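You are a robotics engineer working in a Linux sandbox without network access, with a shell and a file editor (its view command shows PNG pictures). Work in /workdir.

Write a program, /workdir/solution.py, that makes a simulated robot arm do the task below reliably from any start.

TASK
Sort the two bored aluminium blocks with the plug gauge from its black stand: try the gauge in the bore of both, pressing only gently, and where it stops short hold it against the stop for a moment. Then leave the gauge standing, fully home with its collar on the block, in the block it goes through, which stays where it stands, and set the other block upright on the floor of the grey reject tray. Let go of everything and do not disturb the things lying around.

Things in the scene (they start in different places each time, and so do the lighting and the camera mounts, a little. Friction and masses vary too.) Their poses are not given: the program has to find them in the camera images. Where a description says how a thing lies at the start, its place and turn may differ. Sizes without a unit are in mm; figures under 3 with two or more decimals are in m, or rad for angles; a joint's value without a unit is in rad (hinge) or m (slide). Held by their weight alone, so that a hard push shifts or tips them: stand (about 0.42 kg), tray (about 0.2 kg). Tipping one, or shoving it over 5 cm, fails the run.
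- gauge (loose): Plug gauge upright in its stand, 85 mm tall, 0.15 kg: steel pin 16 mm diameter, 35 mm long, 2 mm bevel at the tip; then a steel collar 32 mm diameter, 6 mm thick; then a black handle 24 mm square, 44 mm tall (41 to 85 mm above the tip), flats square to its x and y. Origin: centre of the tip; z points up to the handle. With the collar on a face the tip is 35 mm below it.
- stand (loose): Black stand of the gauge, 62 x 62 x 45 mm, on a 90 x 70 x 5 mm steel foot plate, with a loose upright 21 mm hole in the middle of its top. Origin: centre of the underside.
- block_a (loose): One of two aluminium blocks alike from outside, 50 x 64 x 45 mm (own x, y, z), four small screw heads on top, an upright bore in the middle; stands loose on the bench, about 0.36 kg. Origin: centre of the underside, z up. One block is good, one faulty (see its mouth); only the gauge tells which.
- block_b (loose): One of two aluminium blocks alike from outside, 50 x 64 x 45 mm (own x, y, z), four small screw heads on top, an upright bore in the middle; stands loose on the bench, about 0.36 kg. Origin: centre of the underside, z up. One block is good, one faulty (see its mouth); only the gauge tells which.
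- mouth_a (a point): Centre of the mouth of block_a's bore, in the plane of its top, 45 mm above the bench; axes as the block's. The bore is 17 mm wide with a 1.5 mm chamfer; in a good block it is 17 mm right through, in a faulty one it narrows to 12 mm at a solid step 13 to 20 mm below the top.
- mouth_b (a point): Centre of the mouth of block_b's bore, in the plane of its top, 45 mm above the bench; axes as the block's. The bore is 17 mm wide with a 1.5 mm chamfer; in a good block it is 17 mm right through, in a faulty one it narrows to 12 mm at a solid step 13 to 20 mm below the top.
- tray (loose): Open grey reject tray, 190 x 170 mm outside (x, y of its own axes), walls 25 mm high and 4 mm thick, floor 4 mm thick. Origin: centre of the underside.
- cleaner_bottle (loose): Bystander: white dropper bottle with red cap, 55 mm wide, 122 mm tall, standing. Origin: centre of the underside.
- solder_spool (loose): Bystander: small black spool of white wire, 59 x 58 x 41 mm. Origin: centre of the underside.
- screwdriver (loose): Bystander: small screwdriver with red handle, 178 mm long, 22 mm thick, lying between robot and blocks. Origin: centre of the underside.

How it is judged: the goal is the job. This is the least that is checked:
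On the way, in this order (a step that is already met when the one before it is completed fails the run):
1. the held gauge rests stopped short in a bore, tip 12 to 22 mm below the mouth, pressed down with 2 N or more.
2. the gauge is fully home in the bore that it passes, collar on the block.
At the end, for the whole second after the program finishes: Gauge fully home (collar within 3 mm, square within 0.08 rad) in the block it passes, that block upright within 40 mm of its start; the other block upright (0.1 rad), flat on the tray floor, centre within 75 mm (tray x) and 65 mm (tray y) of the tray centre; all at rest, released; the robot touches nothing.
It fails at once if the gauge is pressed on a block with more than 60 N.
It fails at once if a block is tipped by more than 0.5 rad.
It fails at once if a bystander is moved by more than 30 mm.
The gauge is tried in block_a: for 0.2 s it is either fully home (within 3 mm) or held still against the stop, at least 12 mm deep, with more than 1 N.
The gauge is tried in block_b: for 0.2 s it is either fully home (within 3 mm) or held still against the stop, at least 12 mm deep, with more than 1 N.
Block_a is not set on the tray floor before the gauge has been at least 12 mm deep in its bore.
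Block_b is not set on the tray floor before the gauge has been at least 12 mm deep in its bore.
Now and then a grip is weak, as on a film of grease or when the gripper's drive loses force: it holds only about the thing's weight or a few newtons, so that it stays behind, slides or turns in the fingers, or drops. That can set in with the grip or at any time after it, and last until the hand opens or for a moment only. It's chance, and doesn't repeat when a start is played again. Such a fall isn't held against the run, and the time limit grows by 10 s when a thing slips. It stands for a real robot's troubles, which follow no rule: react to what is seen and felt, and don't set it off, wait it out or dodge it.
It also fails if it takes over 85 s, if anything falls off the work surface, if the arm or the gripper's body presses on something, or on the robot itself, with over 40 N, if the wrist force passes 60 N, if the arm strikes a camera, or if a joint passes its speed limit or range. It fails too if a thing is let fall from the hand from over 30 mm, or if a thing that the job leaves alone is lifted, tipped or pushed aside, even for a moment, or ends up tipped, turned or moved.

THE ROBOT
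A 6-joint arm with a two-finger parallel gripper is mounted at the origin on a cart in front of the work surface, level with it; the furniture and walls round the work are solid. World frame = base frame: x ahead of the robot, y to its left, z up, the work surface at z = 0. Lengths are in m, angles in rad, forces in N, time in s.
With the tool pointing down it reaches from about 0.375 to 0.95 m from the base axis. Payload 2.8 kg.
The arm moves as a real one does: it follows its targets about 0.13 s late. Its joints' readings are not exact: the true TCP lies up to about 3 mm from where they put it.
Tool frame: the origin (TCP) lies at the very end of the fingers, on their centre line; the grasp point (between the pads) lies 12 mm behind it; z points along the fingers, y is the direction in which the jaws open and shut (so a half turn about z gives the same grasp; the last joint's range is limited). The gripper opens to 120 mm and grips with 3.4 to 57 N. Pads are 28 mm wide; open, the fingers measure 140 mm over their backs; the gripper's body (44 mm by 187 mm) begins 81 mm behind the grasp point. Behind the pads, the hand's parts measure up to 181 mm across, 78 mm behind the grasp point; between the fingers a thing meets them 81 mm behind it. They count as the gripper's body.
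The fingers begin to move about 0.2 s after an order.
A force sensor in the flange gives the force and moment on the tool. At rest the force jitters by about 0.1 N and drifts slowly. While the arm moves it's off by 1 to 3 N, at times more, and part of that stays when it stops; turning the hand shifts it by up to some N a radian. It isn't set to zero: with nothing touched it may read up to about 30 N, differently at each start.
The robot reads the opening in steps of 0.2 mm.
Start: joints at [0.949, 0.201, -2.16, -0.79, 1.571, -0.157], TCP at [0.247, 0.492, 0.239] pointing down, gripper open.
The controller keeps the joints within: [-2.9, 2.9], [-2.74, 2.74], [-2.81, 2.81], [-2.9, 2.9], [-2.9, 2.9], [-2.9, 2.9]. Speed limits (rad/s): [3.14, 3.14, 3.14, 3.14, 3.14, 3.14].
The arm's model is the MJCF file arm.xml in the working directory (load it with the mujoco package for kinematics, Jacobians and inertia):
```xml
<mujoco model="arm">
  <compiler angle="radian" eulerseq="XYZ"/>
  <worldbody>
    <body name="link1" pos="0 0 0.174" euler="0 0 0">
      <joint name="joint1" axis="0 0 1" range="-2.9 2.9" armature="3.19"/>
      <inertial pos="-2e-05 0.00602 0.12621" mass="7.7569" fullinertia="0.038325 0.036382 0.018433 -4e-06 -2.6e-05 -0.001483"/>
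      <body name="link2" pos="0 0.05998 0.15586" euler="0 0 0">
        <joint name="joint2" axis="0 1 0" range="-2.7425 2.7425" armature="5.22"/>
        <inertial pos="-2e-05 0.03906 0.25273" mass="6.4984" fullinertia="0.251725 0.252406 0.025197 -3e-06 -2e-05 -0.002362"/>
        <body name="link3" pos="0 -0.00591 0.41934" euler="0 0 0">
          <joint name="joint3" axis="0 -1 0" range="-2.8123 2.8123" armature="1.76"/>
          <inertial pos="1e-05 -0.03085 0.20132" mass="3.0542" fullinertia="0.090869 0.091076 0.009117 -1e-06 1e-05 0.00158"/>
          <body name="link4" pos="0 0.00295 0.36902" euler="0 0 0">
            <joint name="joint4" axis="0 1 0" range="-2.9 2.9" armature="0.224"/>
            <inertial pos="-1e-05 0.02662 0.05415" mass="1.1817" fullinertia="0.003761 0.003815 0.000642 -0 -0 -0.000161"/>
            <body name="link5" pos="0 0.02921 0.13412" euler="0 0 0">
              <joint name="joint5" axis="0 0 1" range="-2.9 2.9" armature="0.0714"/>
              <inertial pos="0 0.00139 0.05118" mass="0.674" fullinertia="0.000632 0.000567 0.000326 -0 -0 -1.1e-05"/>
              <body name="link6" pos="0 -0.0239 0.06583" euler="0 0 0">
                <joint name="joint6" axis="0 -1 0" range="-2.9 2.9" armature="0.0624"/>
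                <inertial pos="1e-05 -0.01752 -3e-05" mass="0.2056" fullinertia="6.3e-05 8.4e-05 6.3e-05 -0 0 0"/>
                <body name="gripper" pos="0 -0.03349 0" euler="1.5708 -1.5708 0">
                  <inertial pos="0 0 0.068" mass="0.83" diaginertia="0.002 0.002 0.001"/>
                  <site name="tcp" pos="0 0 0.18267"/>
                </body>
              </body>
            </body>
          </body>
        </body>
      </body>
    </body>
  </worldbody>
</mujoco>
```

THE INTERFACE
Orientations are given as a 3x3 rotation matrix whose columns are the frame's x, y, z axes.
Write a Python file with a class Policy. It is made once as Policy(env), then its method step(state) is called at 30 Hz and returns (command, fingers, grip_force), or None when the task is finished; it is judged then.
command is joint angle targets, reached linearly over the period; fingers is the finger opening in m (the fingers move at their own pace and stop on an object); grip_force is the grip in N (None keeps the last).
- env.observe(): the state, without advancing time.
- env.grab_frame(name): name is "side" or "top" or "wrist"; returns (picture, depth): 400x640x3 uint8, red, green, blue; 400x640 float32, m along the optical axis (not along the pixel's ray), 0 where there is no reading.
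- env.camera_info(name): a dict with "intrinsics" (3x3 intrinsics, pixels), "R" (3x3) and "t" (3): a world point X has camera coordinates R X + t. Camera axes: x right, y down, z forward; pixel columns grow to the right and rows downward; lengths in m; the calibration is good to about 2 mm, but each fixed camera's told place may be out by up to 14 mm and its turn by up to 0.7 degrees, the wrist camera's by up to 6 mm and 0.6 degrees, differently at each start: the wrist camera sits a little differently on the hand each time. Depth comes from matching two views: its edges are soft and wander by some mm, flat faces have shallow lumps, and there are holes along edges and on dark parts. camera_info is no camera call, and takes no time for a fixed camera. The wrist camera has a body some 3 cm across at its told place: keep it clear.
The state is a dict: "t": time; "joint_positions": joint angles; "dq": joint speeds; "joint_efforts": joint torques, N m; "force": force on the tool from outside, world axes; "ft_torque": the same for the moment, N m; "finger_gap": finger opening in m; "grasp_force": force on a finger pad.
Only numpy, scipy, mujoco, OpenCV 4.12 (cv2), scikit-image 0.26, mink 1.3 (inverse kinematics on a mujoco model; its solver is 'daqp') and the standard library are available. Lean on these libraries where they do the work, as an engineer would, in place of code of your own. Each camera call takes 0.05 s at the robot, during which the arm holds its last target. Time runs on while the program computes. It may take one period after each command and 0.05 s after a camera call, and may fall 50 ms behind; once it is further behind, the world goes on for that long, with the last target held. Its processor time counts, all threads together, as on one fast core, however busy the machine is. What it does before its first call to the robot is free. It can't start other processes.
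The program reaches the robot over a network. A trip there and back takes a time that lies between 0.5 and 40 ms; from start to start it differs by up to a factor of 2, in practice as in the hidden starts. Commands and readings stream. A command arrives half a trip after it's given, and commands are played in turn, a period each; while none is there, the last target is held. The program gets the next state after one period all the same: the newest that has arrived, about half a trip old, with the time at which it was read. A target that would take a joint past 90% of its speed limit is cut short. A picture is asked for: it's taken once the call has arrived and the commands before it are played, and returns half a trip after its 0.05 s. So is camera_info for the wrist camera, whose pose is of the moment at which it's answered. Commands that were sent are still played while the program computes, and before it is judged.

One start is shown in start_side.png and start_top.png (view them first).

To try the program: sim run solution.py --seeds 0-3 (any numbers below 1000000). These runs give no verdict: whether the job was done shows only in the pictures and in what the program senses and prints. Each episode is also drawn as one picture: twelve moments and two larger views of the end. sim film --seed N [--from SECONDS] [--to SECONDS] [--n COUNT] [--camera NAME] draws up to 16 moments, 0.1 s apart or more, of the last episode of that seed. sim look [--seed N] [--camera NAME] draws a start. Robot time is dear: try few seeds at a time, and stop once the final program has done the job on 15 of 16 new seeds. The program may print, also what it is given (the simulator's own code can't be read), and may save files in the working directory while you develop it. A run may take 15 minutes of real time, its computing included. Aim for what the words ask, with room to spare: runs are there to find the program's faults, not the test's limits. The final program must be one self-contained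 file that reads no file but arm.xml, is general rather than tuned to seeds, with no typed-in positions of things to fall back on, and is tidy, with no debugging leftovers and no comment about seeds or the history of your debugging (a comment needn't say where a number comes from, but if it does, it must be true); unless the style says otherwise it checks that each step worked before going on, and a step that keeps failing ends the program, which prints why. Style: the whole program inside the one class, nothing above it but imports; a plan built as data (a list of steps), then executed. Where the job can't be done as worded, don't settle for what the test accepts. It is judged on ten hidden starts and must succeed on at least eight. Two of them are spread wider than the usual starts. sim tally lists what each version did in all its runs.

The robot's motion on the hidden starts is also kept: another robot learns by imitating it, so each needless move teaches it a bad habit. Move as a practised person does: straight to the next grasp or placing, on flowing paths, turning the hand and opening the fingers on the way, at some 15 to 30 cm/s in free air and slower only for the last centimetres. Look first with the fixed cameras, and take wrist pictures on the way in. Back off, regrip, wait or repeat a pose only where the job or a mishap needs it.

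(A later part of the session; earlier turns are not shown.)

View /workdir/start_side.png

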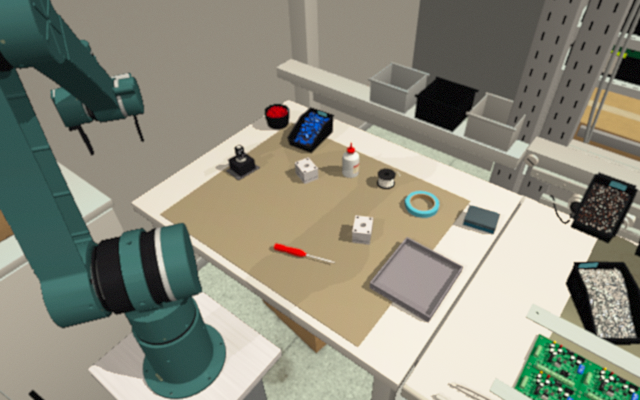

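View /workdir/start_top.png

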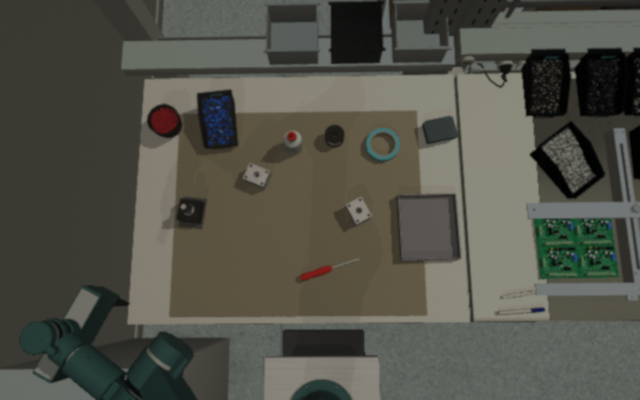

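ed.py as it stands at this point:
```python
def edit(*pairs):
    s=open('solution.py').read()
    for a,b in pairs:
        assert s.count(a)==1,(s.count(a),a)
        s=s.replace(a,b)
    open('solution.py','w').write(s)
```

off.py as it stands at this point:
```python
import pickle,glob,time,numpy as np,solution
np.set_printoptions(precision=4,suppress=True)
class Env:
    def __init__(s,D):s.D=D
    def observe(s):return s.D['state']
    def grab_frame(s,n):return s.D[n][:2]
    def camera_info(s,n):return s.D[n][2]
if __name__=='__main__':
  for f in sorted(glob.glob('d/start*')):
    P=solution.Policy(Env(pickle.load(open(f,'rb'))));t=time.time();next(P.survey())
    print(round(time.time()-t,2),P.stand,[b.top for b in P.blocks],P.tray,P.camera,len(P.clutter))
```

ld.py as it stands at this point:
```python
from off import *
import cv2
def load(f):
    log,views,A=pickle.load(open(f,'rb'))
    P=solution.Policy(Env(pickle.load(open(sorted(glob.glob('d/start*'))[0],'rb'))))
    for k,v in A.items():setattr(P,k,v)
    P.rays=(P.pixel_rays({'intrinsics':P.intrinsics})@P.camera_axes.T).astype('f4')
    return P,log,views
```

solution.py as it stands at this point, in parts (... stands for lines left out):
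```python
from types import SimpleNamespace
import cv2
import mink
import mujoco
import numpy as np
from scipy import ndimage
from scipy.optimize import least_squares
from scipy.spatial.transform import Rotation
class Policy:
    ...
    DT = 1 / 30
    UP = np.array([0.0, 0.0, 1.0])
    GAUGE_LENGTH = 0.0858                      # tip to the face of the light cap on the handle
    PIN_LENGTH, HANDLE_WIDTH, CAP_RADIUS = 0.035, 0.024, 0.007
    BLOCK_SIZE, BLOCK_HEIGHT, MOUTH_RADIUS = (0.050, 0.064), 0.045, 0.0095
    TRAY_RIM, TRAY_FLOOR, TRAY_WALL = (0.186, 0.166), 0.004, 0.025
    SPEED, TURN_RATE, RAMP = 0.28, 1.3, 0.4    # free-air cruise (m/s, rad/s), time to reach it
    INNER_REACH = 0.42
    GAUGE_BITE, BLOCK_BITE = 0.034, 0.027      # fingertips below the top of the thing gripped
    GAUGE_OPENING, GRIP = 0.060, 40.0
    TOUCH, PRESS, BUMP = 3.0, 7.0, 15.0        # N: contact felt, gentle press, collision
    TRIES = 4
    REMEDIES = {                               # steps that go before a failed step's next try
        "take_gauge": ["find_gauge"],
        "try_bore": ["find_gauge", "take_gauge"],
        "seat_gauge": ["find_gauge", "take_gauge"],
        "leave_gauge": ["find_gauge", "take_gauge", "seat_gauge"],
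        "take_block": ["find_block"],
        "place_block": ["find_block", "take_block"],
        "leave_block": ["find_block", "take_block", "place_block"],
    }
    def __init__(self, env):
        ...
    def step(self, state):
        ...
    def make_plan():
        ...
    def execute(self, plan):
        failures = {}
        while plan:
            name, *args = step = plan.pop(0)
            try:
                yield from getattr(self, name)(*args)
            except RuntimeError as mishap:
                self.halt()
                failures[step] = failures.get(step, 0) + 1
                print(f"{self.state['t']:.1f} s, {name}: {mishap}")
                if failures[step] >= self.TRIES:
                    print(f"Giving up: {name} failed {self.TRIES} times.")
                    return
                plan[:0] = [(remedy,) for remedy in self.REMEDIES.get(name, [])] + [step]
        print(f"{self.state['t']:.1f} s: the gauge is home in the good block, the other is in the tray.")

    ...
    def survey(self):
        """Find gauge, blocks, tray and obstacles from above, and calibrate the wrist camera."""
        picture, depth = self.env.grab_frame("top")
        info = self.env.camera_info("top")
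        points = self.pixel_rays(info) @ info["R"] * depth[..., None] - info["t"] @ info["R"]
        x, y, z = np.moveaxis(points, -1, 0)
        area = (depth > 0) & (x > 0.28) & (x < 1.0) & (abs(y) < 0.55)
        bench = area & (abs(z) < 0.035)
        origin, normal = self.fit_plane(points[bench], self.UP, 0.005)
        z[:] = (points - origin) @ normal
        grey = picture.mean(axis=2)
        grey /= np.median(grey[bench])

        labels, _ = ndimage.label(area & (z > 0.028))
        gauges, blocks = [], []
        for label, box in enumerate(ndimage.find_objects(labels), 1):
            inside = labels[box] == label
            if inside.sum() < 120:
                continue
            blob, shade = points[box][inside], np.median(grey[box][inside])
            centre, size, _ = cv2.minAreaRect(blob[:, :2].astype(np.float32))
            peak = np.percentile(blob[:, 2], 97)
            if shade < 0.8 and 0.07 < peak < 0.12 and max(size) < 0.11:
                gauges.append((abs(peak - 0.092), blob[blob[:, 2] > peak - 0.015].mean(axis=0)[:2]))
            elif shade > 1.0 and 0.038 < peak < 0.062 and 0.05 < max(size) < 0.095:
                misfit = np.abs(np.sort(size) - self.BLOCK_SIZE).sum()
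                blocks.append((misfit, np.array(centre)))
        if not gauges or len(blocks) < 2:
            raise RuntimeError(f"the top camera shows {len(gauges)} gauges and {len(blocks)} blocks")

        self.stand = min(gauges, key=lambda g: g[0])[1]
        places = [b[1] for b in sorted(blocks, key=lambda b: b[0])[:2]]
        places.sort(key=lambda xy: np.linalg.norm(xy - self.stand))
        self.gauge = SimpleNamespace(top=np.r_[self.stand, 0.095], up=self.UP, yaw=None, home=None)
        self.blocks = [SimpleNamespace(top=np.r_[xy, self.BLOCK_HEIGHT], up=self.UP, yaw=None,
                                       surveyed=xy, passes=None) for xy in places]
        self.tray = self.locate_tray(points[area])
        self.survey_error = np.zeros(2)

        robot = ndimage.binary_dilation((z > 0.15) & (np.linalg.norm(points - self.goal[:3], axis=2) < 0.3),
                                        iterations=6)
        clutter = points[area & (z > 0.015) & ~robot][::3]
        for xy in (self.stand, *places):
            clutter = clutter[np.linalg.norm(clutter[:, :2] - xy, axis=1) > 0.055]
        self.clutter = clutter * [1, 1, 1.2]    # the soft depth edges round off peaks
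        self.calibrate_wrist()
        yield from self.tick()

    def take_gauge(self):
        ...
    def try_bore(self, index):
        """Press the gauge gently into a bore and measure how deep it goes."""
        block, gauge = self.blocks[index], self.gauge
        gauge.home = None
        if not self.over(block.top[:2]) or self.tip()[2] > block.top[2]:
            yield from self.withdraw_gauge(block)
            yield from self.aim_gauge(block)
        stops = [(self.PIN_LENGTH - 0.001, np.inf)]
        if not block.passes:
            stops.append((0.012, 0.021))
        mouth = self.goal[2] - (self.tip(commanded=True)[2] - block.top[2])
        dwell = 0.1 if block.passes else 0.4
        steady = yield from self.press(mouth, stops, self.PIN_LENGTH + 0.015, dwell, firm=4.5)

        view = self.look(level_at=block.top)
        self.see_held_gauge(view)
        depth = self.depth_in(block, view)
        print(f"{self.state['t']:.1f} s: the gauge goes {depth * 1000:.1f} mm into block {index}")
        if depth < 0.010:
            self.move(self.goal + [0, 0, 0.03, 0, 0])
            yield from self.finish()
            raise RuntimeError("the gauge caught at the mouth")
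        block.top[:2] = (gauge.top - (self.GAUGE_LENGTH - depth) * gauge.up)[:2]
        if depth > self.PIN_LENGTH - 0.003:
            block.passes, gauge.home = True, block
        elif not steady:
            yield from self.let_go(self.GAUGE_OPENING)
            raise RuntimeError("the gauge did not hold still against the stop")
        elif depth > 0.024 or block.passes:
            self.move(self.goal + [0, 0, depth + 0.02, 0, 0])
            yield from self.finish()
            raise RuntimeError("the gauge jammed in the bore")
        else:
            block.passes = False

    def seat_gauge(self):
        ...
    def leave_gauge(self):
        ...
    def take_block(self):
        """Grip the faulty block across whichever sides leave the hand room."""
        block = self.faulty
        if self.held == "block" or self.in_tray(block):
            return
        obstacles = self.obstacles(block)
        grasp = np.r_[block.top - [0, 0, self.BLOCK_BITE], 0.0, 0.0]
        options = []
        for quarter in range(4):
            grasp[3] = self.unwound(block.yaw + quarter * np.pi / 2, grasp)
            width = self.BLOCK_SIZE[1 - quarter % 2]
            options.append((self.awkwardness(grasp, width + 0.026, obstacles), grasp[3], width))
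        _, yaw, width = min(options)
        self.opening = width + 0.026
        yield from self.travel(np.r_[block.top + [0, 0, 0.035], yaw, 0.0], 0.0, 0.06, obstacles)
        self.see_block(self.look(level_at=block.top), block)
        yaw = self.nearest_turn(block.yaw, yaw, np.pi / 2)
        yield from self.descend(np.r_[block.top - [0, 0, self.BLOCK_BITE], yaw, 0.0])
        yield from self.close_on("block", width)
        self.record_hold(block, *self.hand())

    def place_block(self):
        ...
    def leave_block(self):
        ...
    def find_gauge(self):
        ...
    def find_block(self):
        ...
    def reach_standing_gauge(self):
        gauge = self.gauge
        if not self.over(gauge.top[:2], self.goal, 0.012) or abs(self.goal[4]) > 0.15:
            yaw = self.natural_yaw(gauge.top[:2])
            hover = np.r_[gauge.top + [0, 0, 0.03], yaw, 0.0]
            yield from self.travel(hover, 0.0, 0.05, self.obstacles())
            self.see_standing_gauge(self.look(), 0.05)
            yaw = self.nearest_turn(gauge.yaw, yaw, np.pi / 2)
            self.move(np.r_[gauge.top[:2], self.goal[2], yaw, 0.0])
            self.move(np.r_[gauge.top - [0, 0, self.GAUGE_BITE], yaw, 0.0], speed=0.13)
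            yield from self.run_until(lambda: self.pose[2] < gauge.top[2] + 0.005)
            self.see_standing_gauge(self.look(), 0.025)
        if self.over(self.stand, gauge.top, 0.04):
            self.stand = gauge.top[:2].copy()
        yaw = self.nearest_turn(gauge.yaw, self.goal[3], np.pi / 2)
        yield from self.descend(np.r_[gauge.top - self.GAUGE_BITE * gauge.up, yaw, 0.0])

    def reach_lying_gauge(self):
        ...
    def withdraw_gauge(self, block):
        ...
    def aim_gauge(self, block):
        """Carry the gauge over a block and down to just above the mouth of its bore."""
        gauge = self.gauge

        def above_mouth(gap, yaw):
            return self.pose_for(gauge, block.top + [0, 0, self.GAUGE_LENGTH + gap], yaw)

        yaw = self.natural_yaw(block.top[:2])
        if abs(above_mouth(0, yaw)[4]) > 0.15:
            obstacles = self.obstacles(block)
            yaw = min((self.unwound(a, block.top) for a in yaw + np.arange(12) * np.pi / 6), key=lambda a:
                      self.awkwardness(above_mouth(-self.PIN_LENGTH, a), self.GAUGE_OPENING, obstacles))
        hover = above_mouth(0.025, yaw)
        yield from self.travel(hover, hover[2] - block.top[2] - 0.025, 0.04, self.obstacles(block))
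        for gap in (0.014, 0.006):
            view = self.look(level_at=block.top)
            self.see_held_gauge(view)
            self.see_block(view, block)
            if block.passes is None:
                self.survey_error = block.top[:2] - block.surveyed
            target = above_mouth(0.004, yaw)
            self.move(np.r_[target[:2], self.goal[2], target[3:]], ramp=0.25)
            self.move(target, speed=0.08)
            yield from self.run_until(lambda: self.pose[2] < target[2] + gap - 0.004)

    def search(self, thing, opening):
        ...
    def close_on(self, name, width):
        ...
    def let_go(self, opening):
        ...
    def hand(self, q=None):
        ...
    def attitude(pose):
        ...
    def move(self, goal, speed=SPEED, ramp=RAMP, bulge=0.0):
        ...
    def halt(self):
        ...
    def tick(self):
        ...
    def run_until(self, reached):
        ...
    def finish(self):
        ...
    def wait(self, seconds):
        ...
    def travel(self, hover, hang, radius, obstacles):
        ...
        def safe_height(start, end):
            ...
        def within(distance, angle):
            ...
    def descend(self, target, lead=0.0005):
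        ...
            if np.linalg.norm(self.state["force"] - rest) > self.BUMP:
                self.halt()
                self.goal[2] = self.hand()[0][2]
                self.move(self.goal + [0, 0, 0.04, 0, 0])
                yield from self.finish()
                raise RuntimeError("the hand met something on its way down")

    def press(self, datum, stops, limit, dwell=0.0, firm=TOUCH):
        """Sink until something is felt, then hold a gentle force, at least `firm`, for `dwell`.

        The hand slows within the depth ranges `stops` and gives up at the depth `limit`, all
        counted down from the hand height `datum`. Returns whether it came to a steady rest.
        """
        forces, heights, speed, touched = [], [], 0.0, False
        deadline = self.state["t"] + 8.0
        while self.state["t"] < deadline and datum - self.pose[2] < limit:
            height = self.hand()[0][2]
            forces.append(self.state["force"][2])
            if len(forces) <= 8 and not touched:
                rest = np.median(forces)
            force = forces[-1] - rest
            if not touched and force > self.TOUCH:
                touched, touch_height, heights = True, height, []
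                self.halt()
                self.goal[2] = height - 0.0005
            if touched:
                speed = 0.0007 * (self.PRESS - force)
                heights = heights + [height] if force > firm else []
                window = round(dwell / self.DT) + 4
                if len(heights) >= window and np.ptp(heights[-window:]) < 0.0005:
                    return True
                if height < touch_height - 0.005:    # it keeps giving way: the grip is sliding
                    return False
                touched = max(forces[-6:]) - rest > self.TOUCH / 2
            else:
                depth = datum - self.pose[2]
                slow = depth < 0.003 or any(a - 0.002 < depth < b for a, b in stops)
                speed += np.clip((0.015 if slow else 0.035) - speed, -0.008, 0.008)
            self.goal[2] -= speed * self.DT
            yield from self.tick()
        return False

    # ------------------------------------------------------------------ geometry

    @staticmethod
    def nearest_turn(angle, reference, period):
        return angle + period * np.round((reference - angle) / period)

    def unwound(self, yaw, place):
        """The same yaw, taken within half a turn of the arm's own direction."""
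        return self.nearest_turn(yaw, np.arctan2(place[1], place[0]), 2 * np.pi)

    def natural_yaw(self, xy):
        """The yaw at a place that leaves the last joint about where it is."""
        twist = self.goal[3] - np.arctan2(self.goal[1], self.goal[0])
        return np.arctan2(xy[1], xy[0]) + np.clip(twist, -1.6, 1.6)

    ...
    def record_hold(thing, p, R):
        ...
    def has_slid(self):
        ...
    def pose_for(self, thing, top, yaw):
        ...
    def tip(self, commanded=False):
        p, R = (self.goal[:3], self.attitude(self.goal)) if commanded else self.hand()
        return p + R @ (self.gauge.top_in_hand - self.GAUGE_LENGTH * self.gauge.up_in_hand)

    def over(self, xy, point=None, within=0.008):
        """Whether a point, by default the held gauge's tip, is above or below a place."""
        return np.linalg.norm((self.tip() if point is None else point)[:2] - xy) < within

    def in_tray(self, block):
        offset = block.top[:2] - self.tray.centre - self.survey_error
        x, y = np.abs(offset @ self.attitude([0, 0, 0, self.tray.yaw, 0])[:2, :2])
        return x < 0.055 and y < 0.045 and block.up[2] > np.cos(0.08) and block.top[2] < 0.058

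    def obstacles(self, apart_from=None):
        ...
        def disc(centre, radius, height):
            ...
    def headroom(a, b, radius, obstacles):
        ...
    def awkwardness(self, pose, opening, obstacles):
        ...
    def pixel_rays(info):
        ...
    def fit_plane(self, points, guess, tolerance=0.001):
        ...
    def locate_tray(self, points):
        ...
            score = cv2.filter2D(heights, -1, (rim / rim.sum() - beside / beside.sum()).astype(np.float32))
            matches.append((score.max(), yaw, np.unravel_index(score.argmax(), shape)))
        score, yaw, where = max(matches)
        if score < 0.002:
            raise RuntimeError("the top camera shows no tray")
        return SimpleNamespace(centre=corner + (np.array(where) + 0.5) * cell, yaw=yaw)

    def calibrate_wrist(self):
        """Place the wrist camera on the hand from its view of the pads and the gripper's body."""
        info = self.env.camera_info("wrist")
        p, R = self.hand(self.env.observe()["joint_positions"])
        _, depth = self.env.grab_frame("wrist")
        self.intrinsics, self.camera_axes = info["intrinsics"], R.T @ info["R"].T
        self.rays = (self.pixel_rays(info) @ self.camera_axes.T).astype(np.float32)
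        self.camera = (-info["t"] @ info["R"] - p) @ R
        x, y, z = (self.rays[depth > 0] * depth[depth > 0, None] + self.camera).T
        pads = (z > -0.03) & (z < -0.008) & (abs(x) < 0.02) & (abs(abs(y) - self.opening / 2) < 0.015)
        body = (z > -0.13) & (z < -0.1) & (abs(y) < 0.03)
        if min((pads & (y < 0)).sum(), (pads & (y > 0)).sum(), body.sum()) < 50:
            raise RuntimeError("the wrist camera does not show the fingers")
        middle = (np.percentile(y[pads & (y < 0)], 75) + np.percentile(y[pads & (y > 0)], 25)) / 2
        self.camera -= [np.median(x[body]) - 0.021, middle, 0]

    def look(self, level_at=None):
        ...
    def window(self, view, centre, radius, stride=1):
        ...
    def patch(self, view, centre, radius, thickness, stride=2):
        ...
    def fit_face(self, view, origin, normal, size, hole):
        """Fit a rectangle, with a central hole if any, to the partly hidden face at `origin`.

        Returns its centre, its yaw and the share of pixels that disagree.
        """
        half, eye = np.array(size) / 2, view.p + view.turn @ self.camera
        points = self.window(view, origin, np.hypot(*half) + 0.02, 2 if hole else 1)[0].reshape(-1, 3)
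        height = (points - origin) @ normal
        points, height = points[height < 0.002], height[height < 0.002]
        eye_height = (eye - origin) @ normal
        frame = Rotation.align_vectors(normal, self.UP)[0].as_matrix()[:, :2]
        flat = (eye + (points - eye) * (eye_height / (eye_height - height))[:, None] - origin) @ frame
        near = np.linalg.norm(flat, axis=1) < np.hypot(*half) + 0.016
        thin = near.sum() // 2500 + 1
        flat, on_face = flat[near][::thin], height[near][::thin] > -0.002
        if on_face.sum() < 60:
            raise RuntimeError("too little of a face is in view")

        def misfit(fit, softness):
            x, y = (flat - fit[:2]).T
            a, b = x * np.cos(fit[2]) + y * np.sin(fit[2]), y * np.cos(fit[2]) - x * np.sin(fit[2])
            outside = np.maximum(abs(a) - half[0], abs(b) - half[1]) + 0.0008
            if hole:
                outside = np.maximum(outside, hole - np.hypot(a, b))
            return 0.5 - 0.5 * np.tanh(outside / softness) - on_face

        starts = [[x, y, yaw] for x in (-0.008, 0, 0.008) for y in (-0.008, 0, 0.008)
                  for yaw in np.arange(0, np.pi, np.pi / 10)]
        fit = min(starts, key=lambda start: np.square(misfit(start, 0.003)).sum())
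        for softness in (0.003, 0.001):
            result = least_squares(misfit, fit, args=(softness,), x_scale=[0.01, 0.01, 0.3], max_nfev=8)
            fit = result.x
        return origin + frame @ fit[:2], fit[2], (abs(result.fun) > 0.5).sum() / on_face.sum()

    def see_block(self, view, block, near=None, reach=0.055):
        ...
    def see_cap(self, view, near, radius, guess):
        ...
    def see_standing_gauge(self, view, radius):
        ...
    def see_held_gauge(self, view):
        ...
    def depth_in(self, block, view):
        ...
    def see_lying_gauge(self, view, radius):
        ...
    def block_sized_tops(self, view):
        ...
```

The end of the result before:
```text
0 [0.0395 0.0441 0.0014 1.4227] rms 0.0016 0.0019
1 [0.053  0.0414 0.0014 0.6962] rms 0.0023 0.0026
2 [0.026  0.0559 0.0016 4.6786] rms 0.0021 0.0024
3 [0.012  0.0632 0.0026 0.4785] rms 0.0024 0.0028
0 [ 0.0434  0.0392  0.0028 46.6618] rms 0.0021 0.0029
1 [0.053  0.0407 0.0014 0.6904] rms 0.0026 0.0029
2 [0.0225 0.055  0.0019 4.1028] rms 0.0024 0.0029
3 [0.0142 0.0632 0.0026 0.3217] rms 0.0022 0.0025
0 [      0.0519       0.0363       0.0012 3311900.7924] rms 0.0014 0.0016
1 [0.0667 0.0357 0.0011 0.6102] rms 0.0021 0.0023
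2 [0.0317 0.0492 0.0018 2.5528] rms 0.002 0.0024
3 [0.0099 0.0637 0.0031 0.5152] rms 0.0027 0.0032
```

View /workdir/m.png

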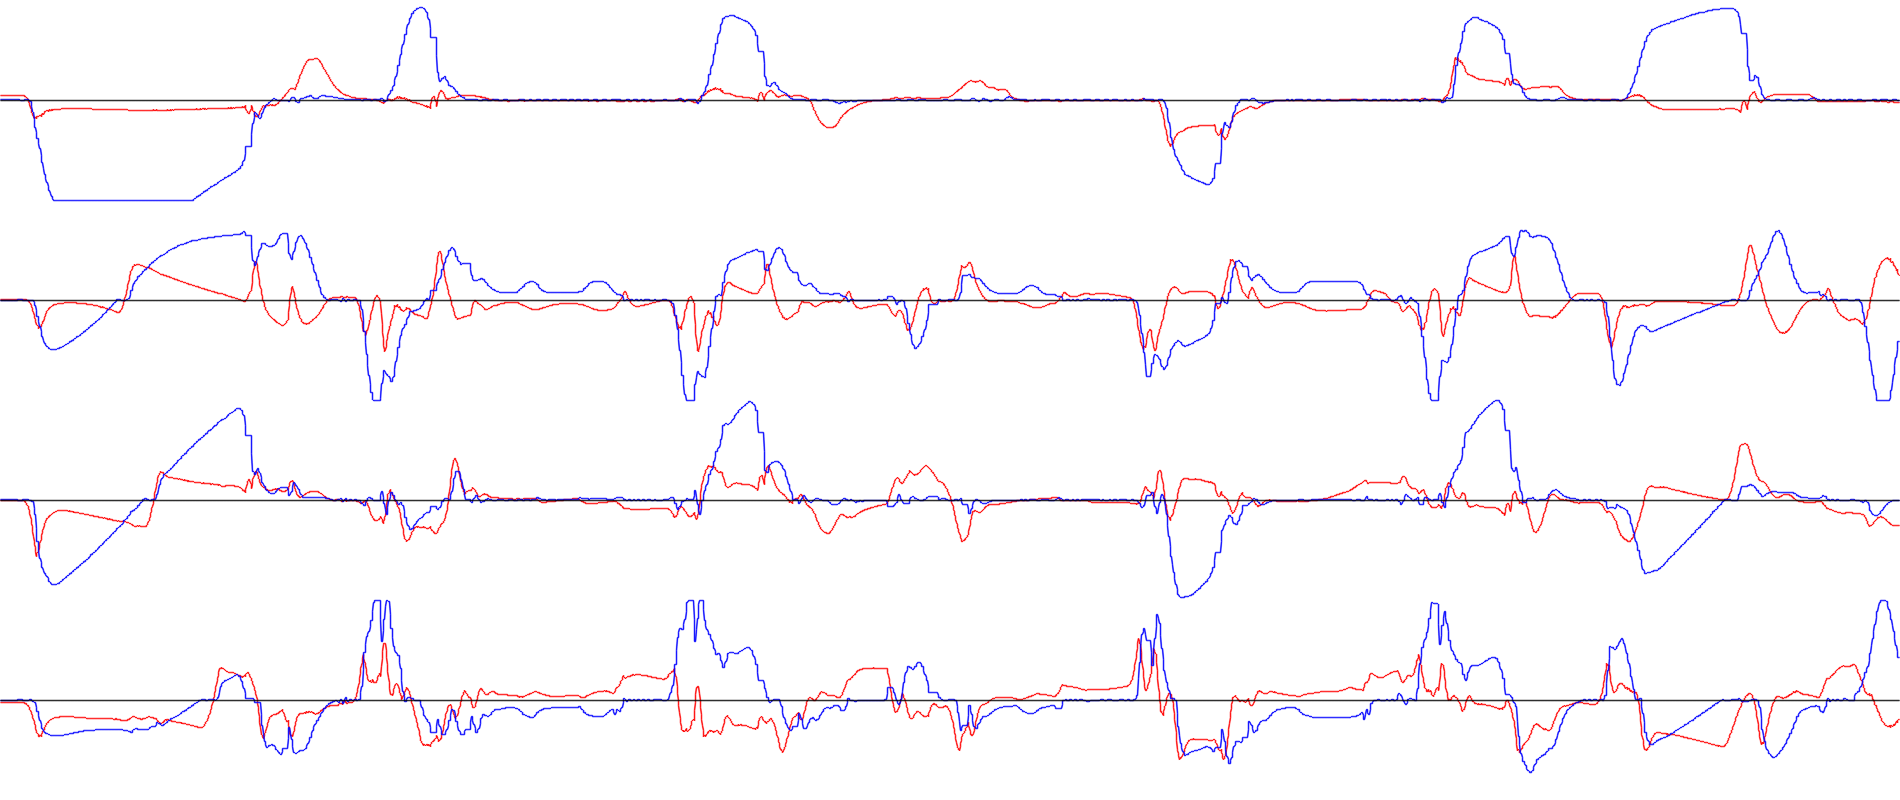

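```bash
cd /workdir; python - <<'E'
from ed import edit
s=open('solution.py').read()
a=s.index("    def press(");b=s.index("    # ------------------------------------------------------------------ geometry")
edit((s[a:b],'''    def press(self, datum, stops, limit, dwell=0.0, firm=TOUCH):
        """Sink until something is felt, then hold a gentle force, at least `firm`, for `dwell`.

        The hand slows within the depth ranges `stops` and gives up at the depth `limit`, all
        counted down from the hand height `datum`. Returns whether it came to a steady rest.
        """
        pin = self.held == "gauge"
        line, trim = self.tip(commanded=True)[:2] if pin else None, np.zeros(2)
        forces, heights, speed, touch_height = [], [], 0.01, None
        start = self.state["t"]
        while self.state["t"] < start + 8.0 and datum - self.pose[2] < limit:
            height, depth = self.hand()[0][2], datum - self.pose[2]
            forces.append(self.state["force"][2])
            if len(forces) <= 8 and touch_height is None:
                rest = np.median(forces)
            force = forces[-1] - rest

            astray = line - self.tip()[:2] if pin else np.zeros(2)
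            nudge = 0.3 * (np.clip(astray, -0.003, 0.003) - trim)    # works against joint friction
            trim += nudge
            self.goal[:2] += nudge

            if touch_height is None and force > self.TOUCH:
                touch_height, heights = height, []
                self.goal[2] += height - 0.0005 - self.pose[2]
            if touch_height is not None:
                speed = 0.0007 * (self.PRESS - force)
                heights = heights + [height] if force > firm else []
                on_chamfer = pin and datum - height < 0.006 < stops[0][0]
                window = round((1.2 if on_chamfer else dwell) / self.DT) + 4
                if len(heights) >= window and np.ptp(heights[-window:]) < 0.0005:
                    return True
                if len(heights) > 10 and height < touch_height - 0.005:    # the grip is giving way
                    return False
                if max(forces[-5:]) - rest < self.TOUCH / 2:
                    touch_height = None
            else:
                slow = depth < 0.003 or any(a - 0.002 < depth < b for a, b in stops)
                lining_up = depth < 0.002 and np.linalg.norm(astray) > 0.0015 and self.state["t"] < start + 1.5
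                speed += np.clip((0.004 if lining_up else 0.016 if slow else 0.035) - speed, -0.008, 0.008)
            self.goal[2] -= speed * self.DT
            yield from self.tick()
        return False

'''),
("""        dwell = 0.1 if block.passes else 0.4
        steady = yield from self.press(mouth, stops, self.PIN_LENGTH + 0.015, dwell, firm=4.5)
""","""        dwell, firm = (0.0, self.TOUCH) if block.passes else (0.4, 4.5)
        steady = yield from self.press(mouth, stops, self.PIN_LENGTH + 0.015, dwell, firm)
"""),
("""            name, *args = step = plan.pop(0)
""","""            name, *args = step = plan.pop(0)
            self.stand_off = 0.03 * failures.get(step, 0)    # a retry looks from higher up
"""),
("""        hover = above_mouth(0.025, yaw)
        yield from self.travel(hover, hover[2] - block.top[2] - 0.025, 0.04, self.obstacles(block))
""","""        hover = above_mouth(0.025 + self.stand_off, yaw)
        yield from self.travel(hover, above_mouth(0, yaw)[2] - block.top[2], 0.04, self.obstacles(block))
        yield from self.run_until(lambda: self.ahead(block.top) > -0.012)    # out from behind the fingers
"""),
("gauge.top + [0, 0, 0.03], yaw","gauge.top + [0, 0, 0.03 + self.stand_off], yaw"),
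("""        yield from self.travel(np.r_[block.top + [0, 0, 0.035], yaw, 0.0], 0.0, 0.06, obstacles)
""","""        yield from self.travel(np.r_[block.top + [0, 0, 0.035 + self.stand_off], yaw, 0.0], 0.0, 0.06, obstacles)
"""),
("""    def in_tray(self""",'''    def ahead(self, point):
        """How far a point lies on the camera's side of the fingers."""
        p, R = self.hand()
        return (point - p) @ R[:, 0]

    def in_tray(self'''),
("""            if block.passes is None:
                self.survey_error = block.top[:2] - block.surveyed
""","""            if block.passes is None:
                self.correct_survey(block.top[:2] - block.surveyed)
"""),
("""        if self.over(self.stand, gauge.top, 0.04):
            self.stand = gauge.top[:2].copy()
""","""        if self.over(self.stand, gauge.top, 0.04):
            self.stand = gauge.top[:2].copy()
            if all(block.yaw is None for block in self.blocks):
                self.correct_survey(self.stand - gauge.surveyed)
"""),
("up=self.UP, yaw=None, home=None)","up=self.UP, yaw=None,\n                                     surveyed=self.stand, home=None)"),
("""    def calibrate_wrist(self):
        \"\"\"Place the wrist camera on the hand from its view of the pads and the gripper's body.\"\"\"
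""",'''    def correct_survey(self, error):
        """Shift what only the top camera has seen by that camera's measured error."""
        self.survey_error = error
        for block in self.blocks:
            if block.yaw is None:
                block.top[:2] = block.surveyed + error

    def calibrate_wrist(self):
        """Place the wrist camera on the hand from its view of pads, gripper body and bench."""
'''),
("""        x, y, z = (self.rays[depth > 0] * depth[depth > 0, None] + self.camera).T
""","""        seen = self.rays[depth > 0] * depth[depth > 0, None] + self.camera
        x, y, z = seen.T
"""),
("""        self.camera -= [np.median(x[body]) - 0.021, middle, 0]
""","""        world = seen[::20] @ R.T + p
        origin, normal = self.fit_plane(world[abs(world[:, 2]) < 0.015], self.UP, 0.003)
        self.camera -= [np.median(x[body]) - 0.021, middle, (p - origin) @ normal - p[2]]
"""),
("""        if on_face.sum() < 60:
""","""        if on_face.sum() < 60 or cv2.contourArea(cv2.convexHull(np.float32(flat[on_face]))) < 0.2 * np.prod(size):
"""),
)
E
OMP_NUM_THREADS=1 python off.py | sed 's/.*yaw//' 
cat > inj.py <<'E'
import sys
sys.path.insert(0,'/workdir')
import numpy as np, dev
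MODE='@@'
class Policy(dev.Policy):
    t0=None
    def tamper(s,c):
        t=s.state['t'];sp=np.linalg.norm(s.state['dq'][:1])
        if s.t0 is None:
            p=s.hand()[0]
            go={'gdrop':lambda:s.held=='gauge' and np.linalg.norm(p[:2]-s.stand)>.07,
                'gstay':lambda:s.held=='gauge',
                'gstay2':lambda:s.held=='gauge' and s.blocks[0].passes is not None,
                'gslide':lambda:s.held=='gauge' and s.blocks[0].yaw is not None and s.tip()[2]<.042,
                'bdrop':lambda:s.held=='block' and np.linalg.norm(p[:2]-s.faulty.top[:2])>.04,
                'bstay':lambda:s.held=='block'}[MODE]()
            if go:s.t0=t;s.w=s.held_width;print('INJECT',MODE,t)
        if s.t0 is not None and c[1]==0:
            if MODE=='gslide':
                if not getattr(s,'over_',0):return (c[0],c[1],3.4)
            elif t<s.t0+(.25 if 'drop' in MODE else .55):return (c[0],s.w+.004,c[2])
        elif s.t0 is not None:s.over_=1
        return c
E
for m in gdrop gstay gstay2 gslide bdrop bstay; do sed "s/@@/$m/" inj.py > i_$m.py; done; rm d/r_*
sim run i_gdrop.py --seeds 4-5 | grep -v '  held'; sim run i_bdrop.py --seeds 6 | grep -v '  held'
```

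```text
=np.float64(2.9321531433504733)) [ 0.0666  0.0099 -0.1667] 5312
=np.float64(0.20943951023931953)) [ 0.0685  0.005  -0.1679] 4413
=np.float64(3.036872898470133)) [ 0.0638  0.0057 -0.1644] 4920
=np.float64(0.10471975511965977)) [ 0.0675  0.0041 -0.1658] 4730
=np.float64(0.20943951023931953)) [ 0.0627  0.0059 -0.1718] 5248
=np.float64(0.0)) [ 0.06    0.0045 -0.1692] 4584
=np.float64(2.9321531433504733)) [ 0.0645  0.0041 -0.1635] 4900
=np.float64(0.20943951023931953)) [ 0.0641  0.0076 -0.166 ] 5051
seed 4: ran (28.64 s, 0.1 s of it while the program computed)
  peaks (forces smoothed over 0.04 s; joint_speed as a share of its limit): {'wrist_N': 9.83, 'joint_speed': 0.38}
  printed:
       gauge 3.53 [ 517.1 -317.1   96.9] [-0.006 -0.077  0.997] 0.036
       gauge 3.98 [ 516.9 -315.1   97.4] [ 0.007 -0.068  0.998] 0.064
    INJECT gdrop 5.8333
       block 6.06 [ 570.5 -174.8   48. ] 0.943 [ 0.001 -0.     1.   ]
       block 6.41 [ 570.1 -174.7   48. ] 0.94 [0.004 0.004 1.   ]
    6.4 s, try_bore: the gauge slipped from the fingers
       gauge 6.97 [ 568.5 -175.6   98.9] [ 0.018 -0.004  1.   ] 1.814
    8.8 s: the gauge goes 35.2 mm into block 0
       block 10.26 [707.4 -17.5  47.7] 2.026 [-0.002  0.     1.   ]
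       block 10.64 [707.8 -18.1  47.4] 2.047 [-0.011  0.002  1.   ]
    12.8 s: the gauge goes 0.6 mm into block 1
    13.4 s, try_bore: the gauge caught at the mouth
       block 13.47 [707.2 -17.8  47.6] 2.026 [-0.001 -0.001  1.   ]
       block 14.26 [708.2 -18.2  47.4] 2.041 [-0.002 -0.006  1.   ]
    16.4 s: the gauge goes 16.4 mm into block 1
       block 17.88 [ 568.7 -174.4   48.1] 0.951 [ 0.012 -0.005  1.   ]
       block 18.31 [ 568.3 -174.2   47.5] 0.941 [0.012 0.003 1.   ]
    20.1 s: the gauge goes 35.1 mm into block 0
       block 21.87 [705.4 -16.9  47.6] 2.048 [ 0.001 -0.001  1.   ]
       block 25.15 [511.5 340.7 101.7] 2.647 [0.011 0.003 1.   ]
       block 27.34 [500.5 371.7  51.9] 2.715 [0.007 0.003 1.   ]
    27.3 s: the gauge is home in the good block, the other is in the tray.
    /workdir/d/r_1799221691.60.pkl
seed 5: ran (6.02 s, 0.1 s of it while the program computed)
  peaks (forces smoothed over 0.04 s; joint_speed as a share of its limit): {'wrist_N': 3.16, 'joint_speed': 0.34}
  printed:
       gauge 1.83 [540.8 284.4  97.6] [0.001 0.011 1.   ] 1.031
       gauge 2.28 [539.1 286.   98.2] [-0.015 -0.004  1.   ] 1.007
    INJECT gdrop 4.1667
    4.6 s, try_bore: the gauge's handle is not where it was expected
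    4.6 s, try_bore: the gauge's handle is not where it was expected
    4.7 s, try_bore: the gauge's handle is not where it was expected
    4.7 s, try_bore: the gauge's handle is not where it was expected
    Giving up: try_bore failed 4 times.
    /workdir/d/r_1799221618.17.pkl
seed 4 drawn, picture: /workdir/pics/film_18_4.png
seed 5 drawn, picture: /workdir/pics/film_18_5.png
2 run
seed 6: ran (22.32 s, 0.1 s of it while the program computed)
  peaks (forces smoothed over 0.04 s; joint_speed as a share of its limit): {'wrist_N': 8.18, 'joint_speed': 0.34}
  printed:
       gauge 3.59 [ 536.6 -321.2   97.9] [ 0.002 -0.049  0.999] 1.256
       gauge 4.05 [ 536.7 -321.1   97.3] [ 0.002 -0.054  0.999] 1.27
       block 6.48 [645.1 -99.3  48.2] 0.087 [-0.002 -0.     1.   ]
       block 6.83 [645.3 -99.7  48.4] 0.049 [0.014 0.001 1.   ]
    9.5 s: the gauge goes 34.7 mm into block 0
       block 10.59 [615.3  12.8  48.4] 2.598 [0.01 0.   1.  ]
       block 11.05 [615.6  12.6  47.8] 2.6 [0.001 0.006 1.   ]
    12.9 s: the gauge goes 16.1 mm into block 1
       block 13.91 [ 644.4 -100.5   48. ] 0.072 [-0.002  0.     1.   ]
       block 14.36 [644.2 -98.9  48.1] 0.075 [-0.007 -0.     1.   ]
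    16.3 s: the gauge goes 34.6 mm into block 0
       block 18.02 [611.6  14.4  48.3] 2.602 [0.001 0.001 1.   ]
    INJECT bdrop 20.2833
    20.9 s, place_block: too little of a face is in view
    20.9 s, place_block: too little of a face is in view
    21.0 s, place_block: too little of a face is in view
    21.0 s, place_block: too little of a face is in view
    Giving up: place_block failed 4 times.
    /workdir/d/r_1799221775.67.pkl
seed 6 drawn, picture: /workdir/pics/film_19_6.png
1 run
```

```bash
cd /workdir; python - <<'E'
from ld import *
P,log,views=load('d/r_1799221691.60.pkl')
from types import SimpleNamespace as NS
I=[]
for t,v,n in views:
    if 9<t<17:
        top,up=P.see_cap(v,v.p+v.R@[0,0,-.034],.035,P.UP)
        b=NS(top=np.array([.707,-.018,.047]))
        try:P.see_block(v,b)
        except RuntimeError as e:b.top=b.top*0
        print(round(t,2),n,'tcp',v.p*1e3,'cap',top*1e3,'up',up,'tip',(top-.0858*up)*1e3,'blk',b.top*1e3,'inhand',(top-v.p)@v.R*1e3,up@v.R)
        if t>10.5:
          im=cv2.cvtColor(v.grey,cv2.COLOR_GRAY2BGR)[140:300,240:380];im=cv2.resize(im,None,fx=4,fy=4,interpolation=cv2.INTER_CUBIC);I.append(im)
cv2.imwrite('m.png',np.hstack([I[0],I[1],I[-2]]))
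for l in log[::2]:
    if 10.6<l[0]['t']<13.1 or 14.2<l[0]['t']<15.6:
        p,R=P.hand(l[0]['joint_positions']);print(round(l[0]['t'],2),((p+R@[0,0,.051])*1e3).round(1),(l[1]*1e3).round(1),l[0]['force'].round(1))
E
```

View /workdir/m.png

```text
9.24 withdraw_gauge tcp [ 566.8255 -174.8661   83.3876] cap [ 567.8749 -174.8106  117.6694] up [ 0.0166 -0.0153  0.9997] tip [ 566.4517 -173.4992   31.8912] blk [ 0. -0.  0.] inhand [  0.9016   0.1055 -34.2858] [ 0.0086  0.0161 -0.9998]
10.26 aim_gauge tcp [688.3081 -41.7751 142.0885] cap [688.5614 -41.5359 176.3595] up [-0.0202 -0.0047  0.9998] tip [690.2925 -41.1307  90.5779] blk [707.7118 -17.7022  47.7964] inhand [  0.8023  -0.0279 -34.2634] [-0.0064 -0.0031 -1.    ]
10.64 aim_gauge tcp [704.5414 -17.8381 116.1293] cap [705.3104 -17.6998 150.3854] up [ 0.0161 -0.0151  0.9998] tip [703.9259 -16.4031  64.6064] blk [707.8139 -17.8544  47.6262] inhand [  0.7851  -0.0095 -34.256 ] [ 0.008   0.0133 -0.9999]
12.83 try_bore tcp [708.615  -18.4218  98.5631] cap [708.8157 -18.1811 132.8259] up [-0.035  -0.0081  0.9994] tip [711.8201 -17.4837  47.0814] blk [707.7209 -17.6796  47.8392] inhand [  0.6837   0.0344 -34.2574] [-0.0231 -0.006  -0.9997]
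13.42 withdraw_gauge tcp [705.1792 -18.0236 126.7844] cap [705.8239 -17.7469 161.0264] up [-0.0009  0.0021  1.    ] tip [705.9032 -17.9243  75.2266] blk [707.372  -17.7406  47.6615] inhand [  0.8767   0.0875 -34.2378] [ 0.0055 -0.002  -1.    ]
13.47 aim_gauge tcp [704.8383 -17.9599 127.9063] cap [705.3935 -17.6726 162.1397] up [-0.0209  0.0035  0.9998] tip [707.1828 -17.9705  76.3589] blk [707.5635 -17.8692  47.7299] inhand [  0.7815   0.0152 -34.2302] [-0.0118 -0.0136 -0.9998]
14.26 aim_gauge tcp [707.2594 -19.8729 123.4111] cap [708.0455 -19.4025 157.6315] up [-0.     -0.0056  1.    ] tip [708.0496 -18.92    71.8328] blk [708.0806 -17.6341  47.5128] inhand [  0.7731   0.0043 -34.224 ] [-0.007   0.0056 -1.    ]
16.44 try_bore tcp [708.6929 -18.4633  82.7653] cap [709.2553 -17.933  117.0381] up [-0.0152  0.0073  0.9999] tip [710.559  -18.559   31.2503] blk [711.541  -17.9772  47.9872] inhand [  0.7265  -0.028  -34.2738] [-0.0103 -0.0094 -0.9999]
16.8 withdraw_gauge tcp [704.0659 -17.8093  88.6976] cap [705.2784 -17.4035 122.8887] up [ 0.0154 -0.0163  0.9997] tip [703.957  -16.0035  37.1103] blk [705.8024 -17.2075  48.4214] inhand [  0.8672   0.1169 -34.2038] [-0.006   0.018  -0.9998]
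10.68 [705.2 -17.4  61. ] [707.  -18.  107.5 516.   -4.2] [-10.5   1.3  -4.1]
10.74 [705.3 -17.6  58.6] [707.1 -18.2 104.9 516.   -4.5] [-11.8   0.8  -5.1]
10.81 [706.8 -17.8  57.1] [708. -19. 103. 516.  -5.] [-10.8   0.8  -4.1]
10.88 [707.3 -18.1  54.6] [708.1 -19.3 101.5 516.   -5.4] [-11.2   1.4  -4.4]
10.94 [707.6 -18.1  52.2] [707.9 -19.4 100.4 516.   -5.4] [-10.7   1.6  -4.7]
11.01 [707.9 -18.1  50.6] [707.7 -19.4  99.3 516.   -5.4] [-11.2   1.4  -4.3]
11.07 [708.2 -18.2  49.6] [707.4 -19.3  98.2 516.   -5.4] [-10.9   1.3  -4.3]
11.14 [708.6 -18.2  49. ] [707.1 -19.3  97.1 516.   -5.4] [-10.9   1.2  -4.2]
11.21 [709.  -18.3  48.4] [706.7 -19.2  96.1 516.   -5.4] [-11.2   1.2  -4.2]
11.28 [709.4 -18.3  47.8] [706.4 -19.2  94.7 516.   -5.4] [-12.    1.5  -2.1]
11.34 [710.3 -18.5  47.9] [705.8 -19.1  98.3 516.   -5.4] [-12.1   1.4  -1.2]
11.41 [711.2 -18.6  47.8] [705.1 -19.   98.2 516.   -5.4] [-11.7   1.7   1. ]
11.47 [710.6 -18.6  47.8] [704.9 -18.9  98.1 516.   -5.4] [-9.9  1.3  2.1]
11.54 [710.  -18.5  47.7] [705.  -19.   98.1 516.   -5.4] [-10.    1.3   4.8]
11.61 [709.7 -18.4  47.6] [705.3 -19.   98.2 516.   -5.4] [-9.5  1.   4.9]
11.68 [709.5 -18.4  47.6] [705.5 -19.   98.3 516.   -5.4] [-9.5  0.9  4.7]
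11.74 [709.5 -18.4  47.6] [705.6 -19.1  98.4 516.   -5.4] [-9.6  1.2  4.8]
11.81 [709.5 -18.4  47.6] [705.7 -19.1  98.5 516.   -5.4] [-9.1  1.2  4.9]
11.88 [709.5 -18.4  47.6] [705.7 -19.1  98.6 516.   -5.4] [-9.5  0.8  4.6]
11.94 [709.5 -18.4  47.6] [705.8 -19.1  98.7 516.   -5.4] [-9.1  1.   4.6]
12.01 [709.5 -18.4  47.6] [705.8 -19.1  98.8 516.   -5.4] [-9.2  1.2  4.6]
12.07 [709.5 -18.4  47.6] [705.8 -19.1  98.9 516.   -5.4] [-9.4  1.2  4.8]
12.14 [709.5 -18.4  47.6] [705.8 -19.1  99.  516.   -5.4] [-9.3  0.9  4.6]
12.21 [709.5 -18.4  47.6] [705.8 -19.1  99.1 516.   -5.4] [-9.6  1.2  4.6]
12.28 [709.5 -18.4  47.6] [705.8 -19.1  99.2 516.   -5.4] [-9.2  1.1  4.6]
12.34 [709.5 -18.4  47.6] [705.8 -19.1  99.3 516.   -5.4] [-9.3  1.4  4.6]
12.41 [709.5 -18.4  47.6] [705.8 -19.1  99.3 516.   -5.4] [-9.   1.1  4.3]
12.47 [709.2 -18.3  47.6] [705.9 -19.1  99.4 516.   -5.4] [-9.5  1.1  2.8]
12.54 [709.2 -18.3  47.6] [706.  -19.1  99.3 516.   -5.4] [-9.4  0.9  2.2]
12.61 [709.2 -18.3  47.6] [706.  -19.1  99.3 516.   -5.4] [-9.5  1.2  2.2]
12.68 [709.2 -18.3  47.6] [706.  -19.1  99.3 516.   -5.4] [-9.3  1.3  2.3]
12.74 [709.2 -18.3  47.6] [706.  -19.1  99.3 516.   -5.4] [-9.3  1.   2.2]
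12.87 [709.2 -18.3  47.6] [706.  -19.1  99.8 516.   -5.4] [-9.3  0.9  2.4]
12.93 [709.2 -18.3  47.6] [706.  -19.1 102.7 516.   -5.4] [-9.5  1.2  2.4]
13.0 [708.9 -18.3  47.6] [706.  -19.1 108.5 516.   -5.4] [-9.4  1.3  0.6]
13.07 [705.7 -18.   47.1] [706.  -19.1 115.7 516.   -5.4] [-11.    1.4  -5.3]
14.29 [707.7 -20.1  65.9] [706.3 -17.9 107.8 517.6   5.6] [-11.    0.8  -5.4]
14.36 [707.6 -20.1  62.3] [706.6 -18.1 105.  517.6   5.7] [-11.6   1.   -4.8]
14.43 [708.7 -20.2  60.2] [706.5 -18.  103.4 517.6   6. ] [-10.5   0.8  -3.1]
14.49 [707.9 -20.3  56.4] [706.5 -17.6 102.7 517.6   6.1] [-11.5   0.5  -3.9]
14.56 [706.7 -19.3  53.3] [707.1 -17.8 101.7 517.6   6.1] [-10.7   0.9  -4.5]
14.62 [706.6 -18.5  52.1] [707.5 -18.3 100.6 517.6   6.1] [-11.1   1.5  -4. ]
14.69 [707.  -18.3  51.4] [707.4 -18.7  99.5 517.6   6.1] [-10.9   1.3  -4.1]
14.76 [706.5 -18.4  49.6] [707.6 -18.9  98.4 517.6   6.1] [-10.9   0.6  -4.2]
14.82 [706.3 -18.2  48.1] [707.9 -19.   97.4 517.6   6.1] [-10.8   0.9  -4.3]
14.89 [706.4 -18.3  47.1] [708.  -19.1  96.3 517.6   6.1] [-10.8   1.1  -4.7]
14.96 [706.1 -18.3  45.6] [708.1 -19.1  95.  517.6   6.1] [-11.    0.7  -4.5]
15.03 [706.  -18.2  44.3] [708.3 -19.2  92.7 517.6   6.1] [-10.9   0.6  -4.5]
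15.09 [706.2 -18.3  43. ] [708.3 -19.2  90.4 517.6   6.1] [-11.1   0.3  -4.4]
15.16 [706.1 -18.2  40.9] [708.3 -19.2  88.1 517.6   6.1] [-10.9   1.3  -4.9]
15.22 [705.8 -18.2  38.3] [708.4 -19.2  86.5 517.6   6.1] [-11.2   1.4  -4.6]
15.29 [706.3 -18.3  36.2] [708.4 -19.2  85.5 517.6   6.1] [-11.    1.3  -4.5]
15.36 [706.8 -18.5  34.8] [708.  -19.   84.4 517.6   6.1] [-11.7   0.9  -4.2]
15.43 [707.  -18.5  33.8] [707.7 -19.   83.3 517.6   6.1] [-12.    1.4  -3.8]
15.49 [707.4 -18.5  33.2] [707.4 -19.   82.3 517.6   6.1] [-11.7   1.4  -4.1]
15.56 [707.8 -18.5  32.7] [707.  -18.9  81.2 517.6   6.1] [-11.7   0.9  -4.2]
```

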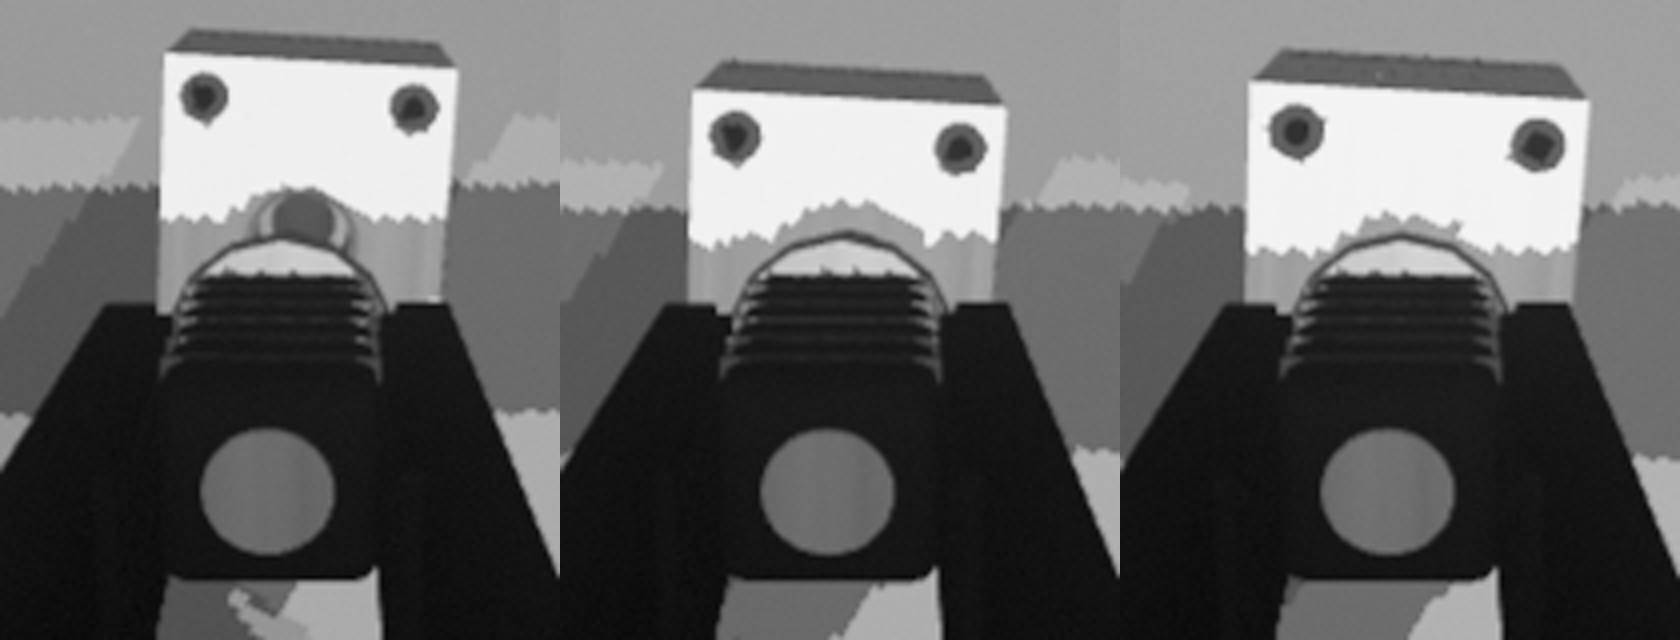

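```bash
cd /workdir; python - <<'E'
from ld import *
for f in sorted(glob.glob('d/r_*'))[1:]:
  P,log,views=load(f);O=[]
  for t,v,n in views:
    if n in('aim_gauge','try_bore','withdraw_gauge') and t>8.7-4*('775' in f):
        v.turn=v.R
        try:top,up=P.see_cap(v,v.p+v.R@[0,0,-.034],.035,P.UP)
        except RuntimeError:continue
        pts,g=P.window(v,top,.02);T=(pts-top)@v.R;d=np.linalg.norm(T,axis=2);o=[*(up@v.R)[:2]]
        for r in(.006,.0095,.011):
            k=(d<r)&(abs(d-.007)>.0007);Q=T[k];A=np.c_[Q[:,:2],np.ones(len(Q)),d[k]<.007]
            c=np.linalg.lstsq(A,Q[:,2],rcond=None)[0];o+=[*c[:2]]
        k=(np.abs(T[...,:2]).max(-1)<.0095)&(abs(T[...,2])<.003)&(abs(d-.007)>.0007);Q=T[k];c=np.linalg.lstsq(np.c_[Q[:,:2],np.ones(len(Q)),d[k]<.007],Q[:,2],rcond=None)[0];o+=[*c[:2]]
        # collar: front arc by brightness
        pts,g=P.window(v,top,.035);T=(pts-top)@v.R
        k=(abs(T[...,2]-.0448)<.004)&(T[...,0]>.008)&(np.hypot(T[...,0],T[...,1])<.02)&(abs(T[...,1])<.004)
        o+=[(np.percentile(T[k][:,0],95)-.016)/.045]
        O.append(o)
  O=np.array(O);print(len(O),O.mean(0),'\n  ',O.std(0))
E
```

```text
13 [ 0.0006  0.003   0.0014 -0.005  -0.004  -0.0025 -0.0039 -0.0013 -0.0067
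 -0.0011 -0.0157] 
   [0.0097 0.0088 0.0093 0.0077 0.0057 0.0046 0.0034 0.0036 0.0037 0.004
 0.0048]
12 [ 0.0217  0.0306  0.0143  0.0305  0.0196  0.0306  0.0201  0.0308  0.0179
  0.0346 -0.0266] 
   [0.0059 0.006  0.0082 0.0068 0.0048 0.0036 0.0039 0.0036 0.0041 0.0037
 0.0047]
```

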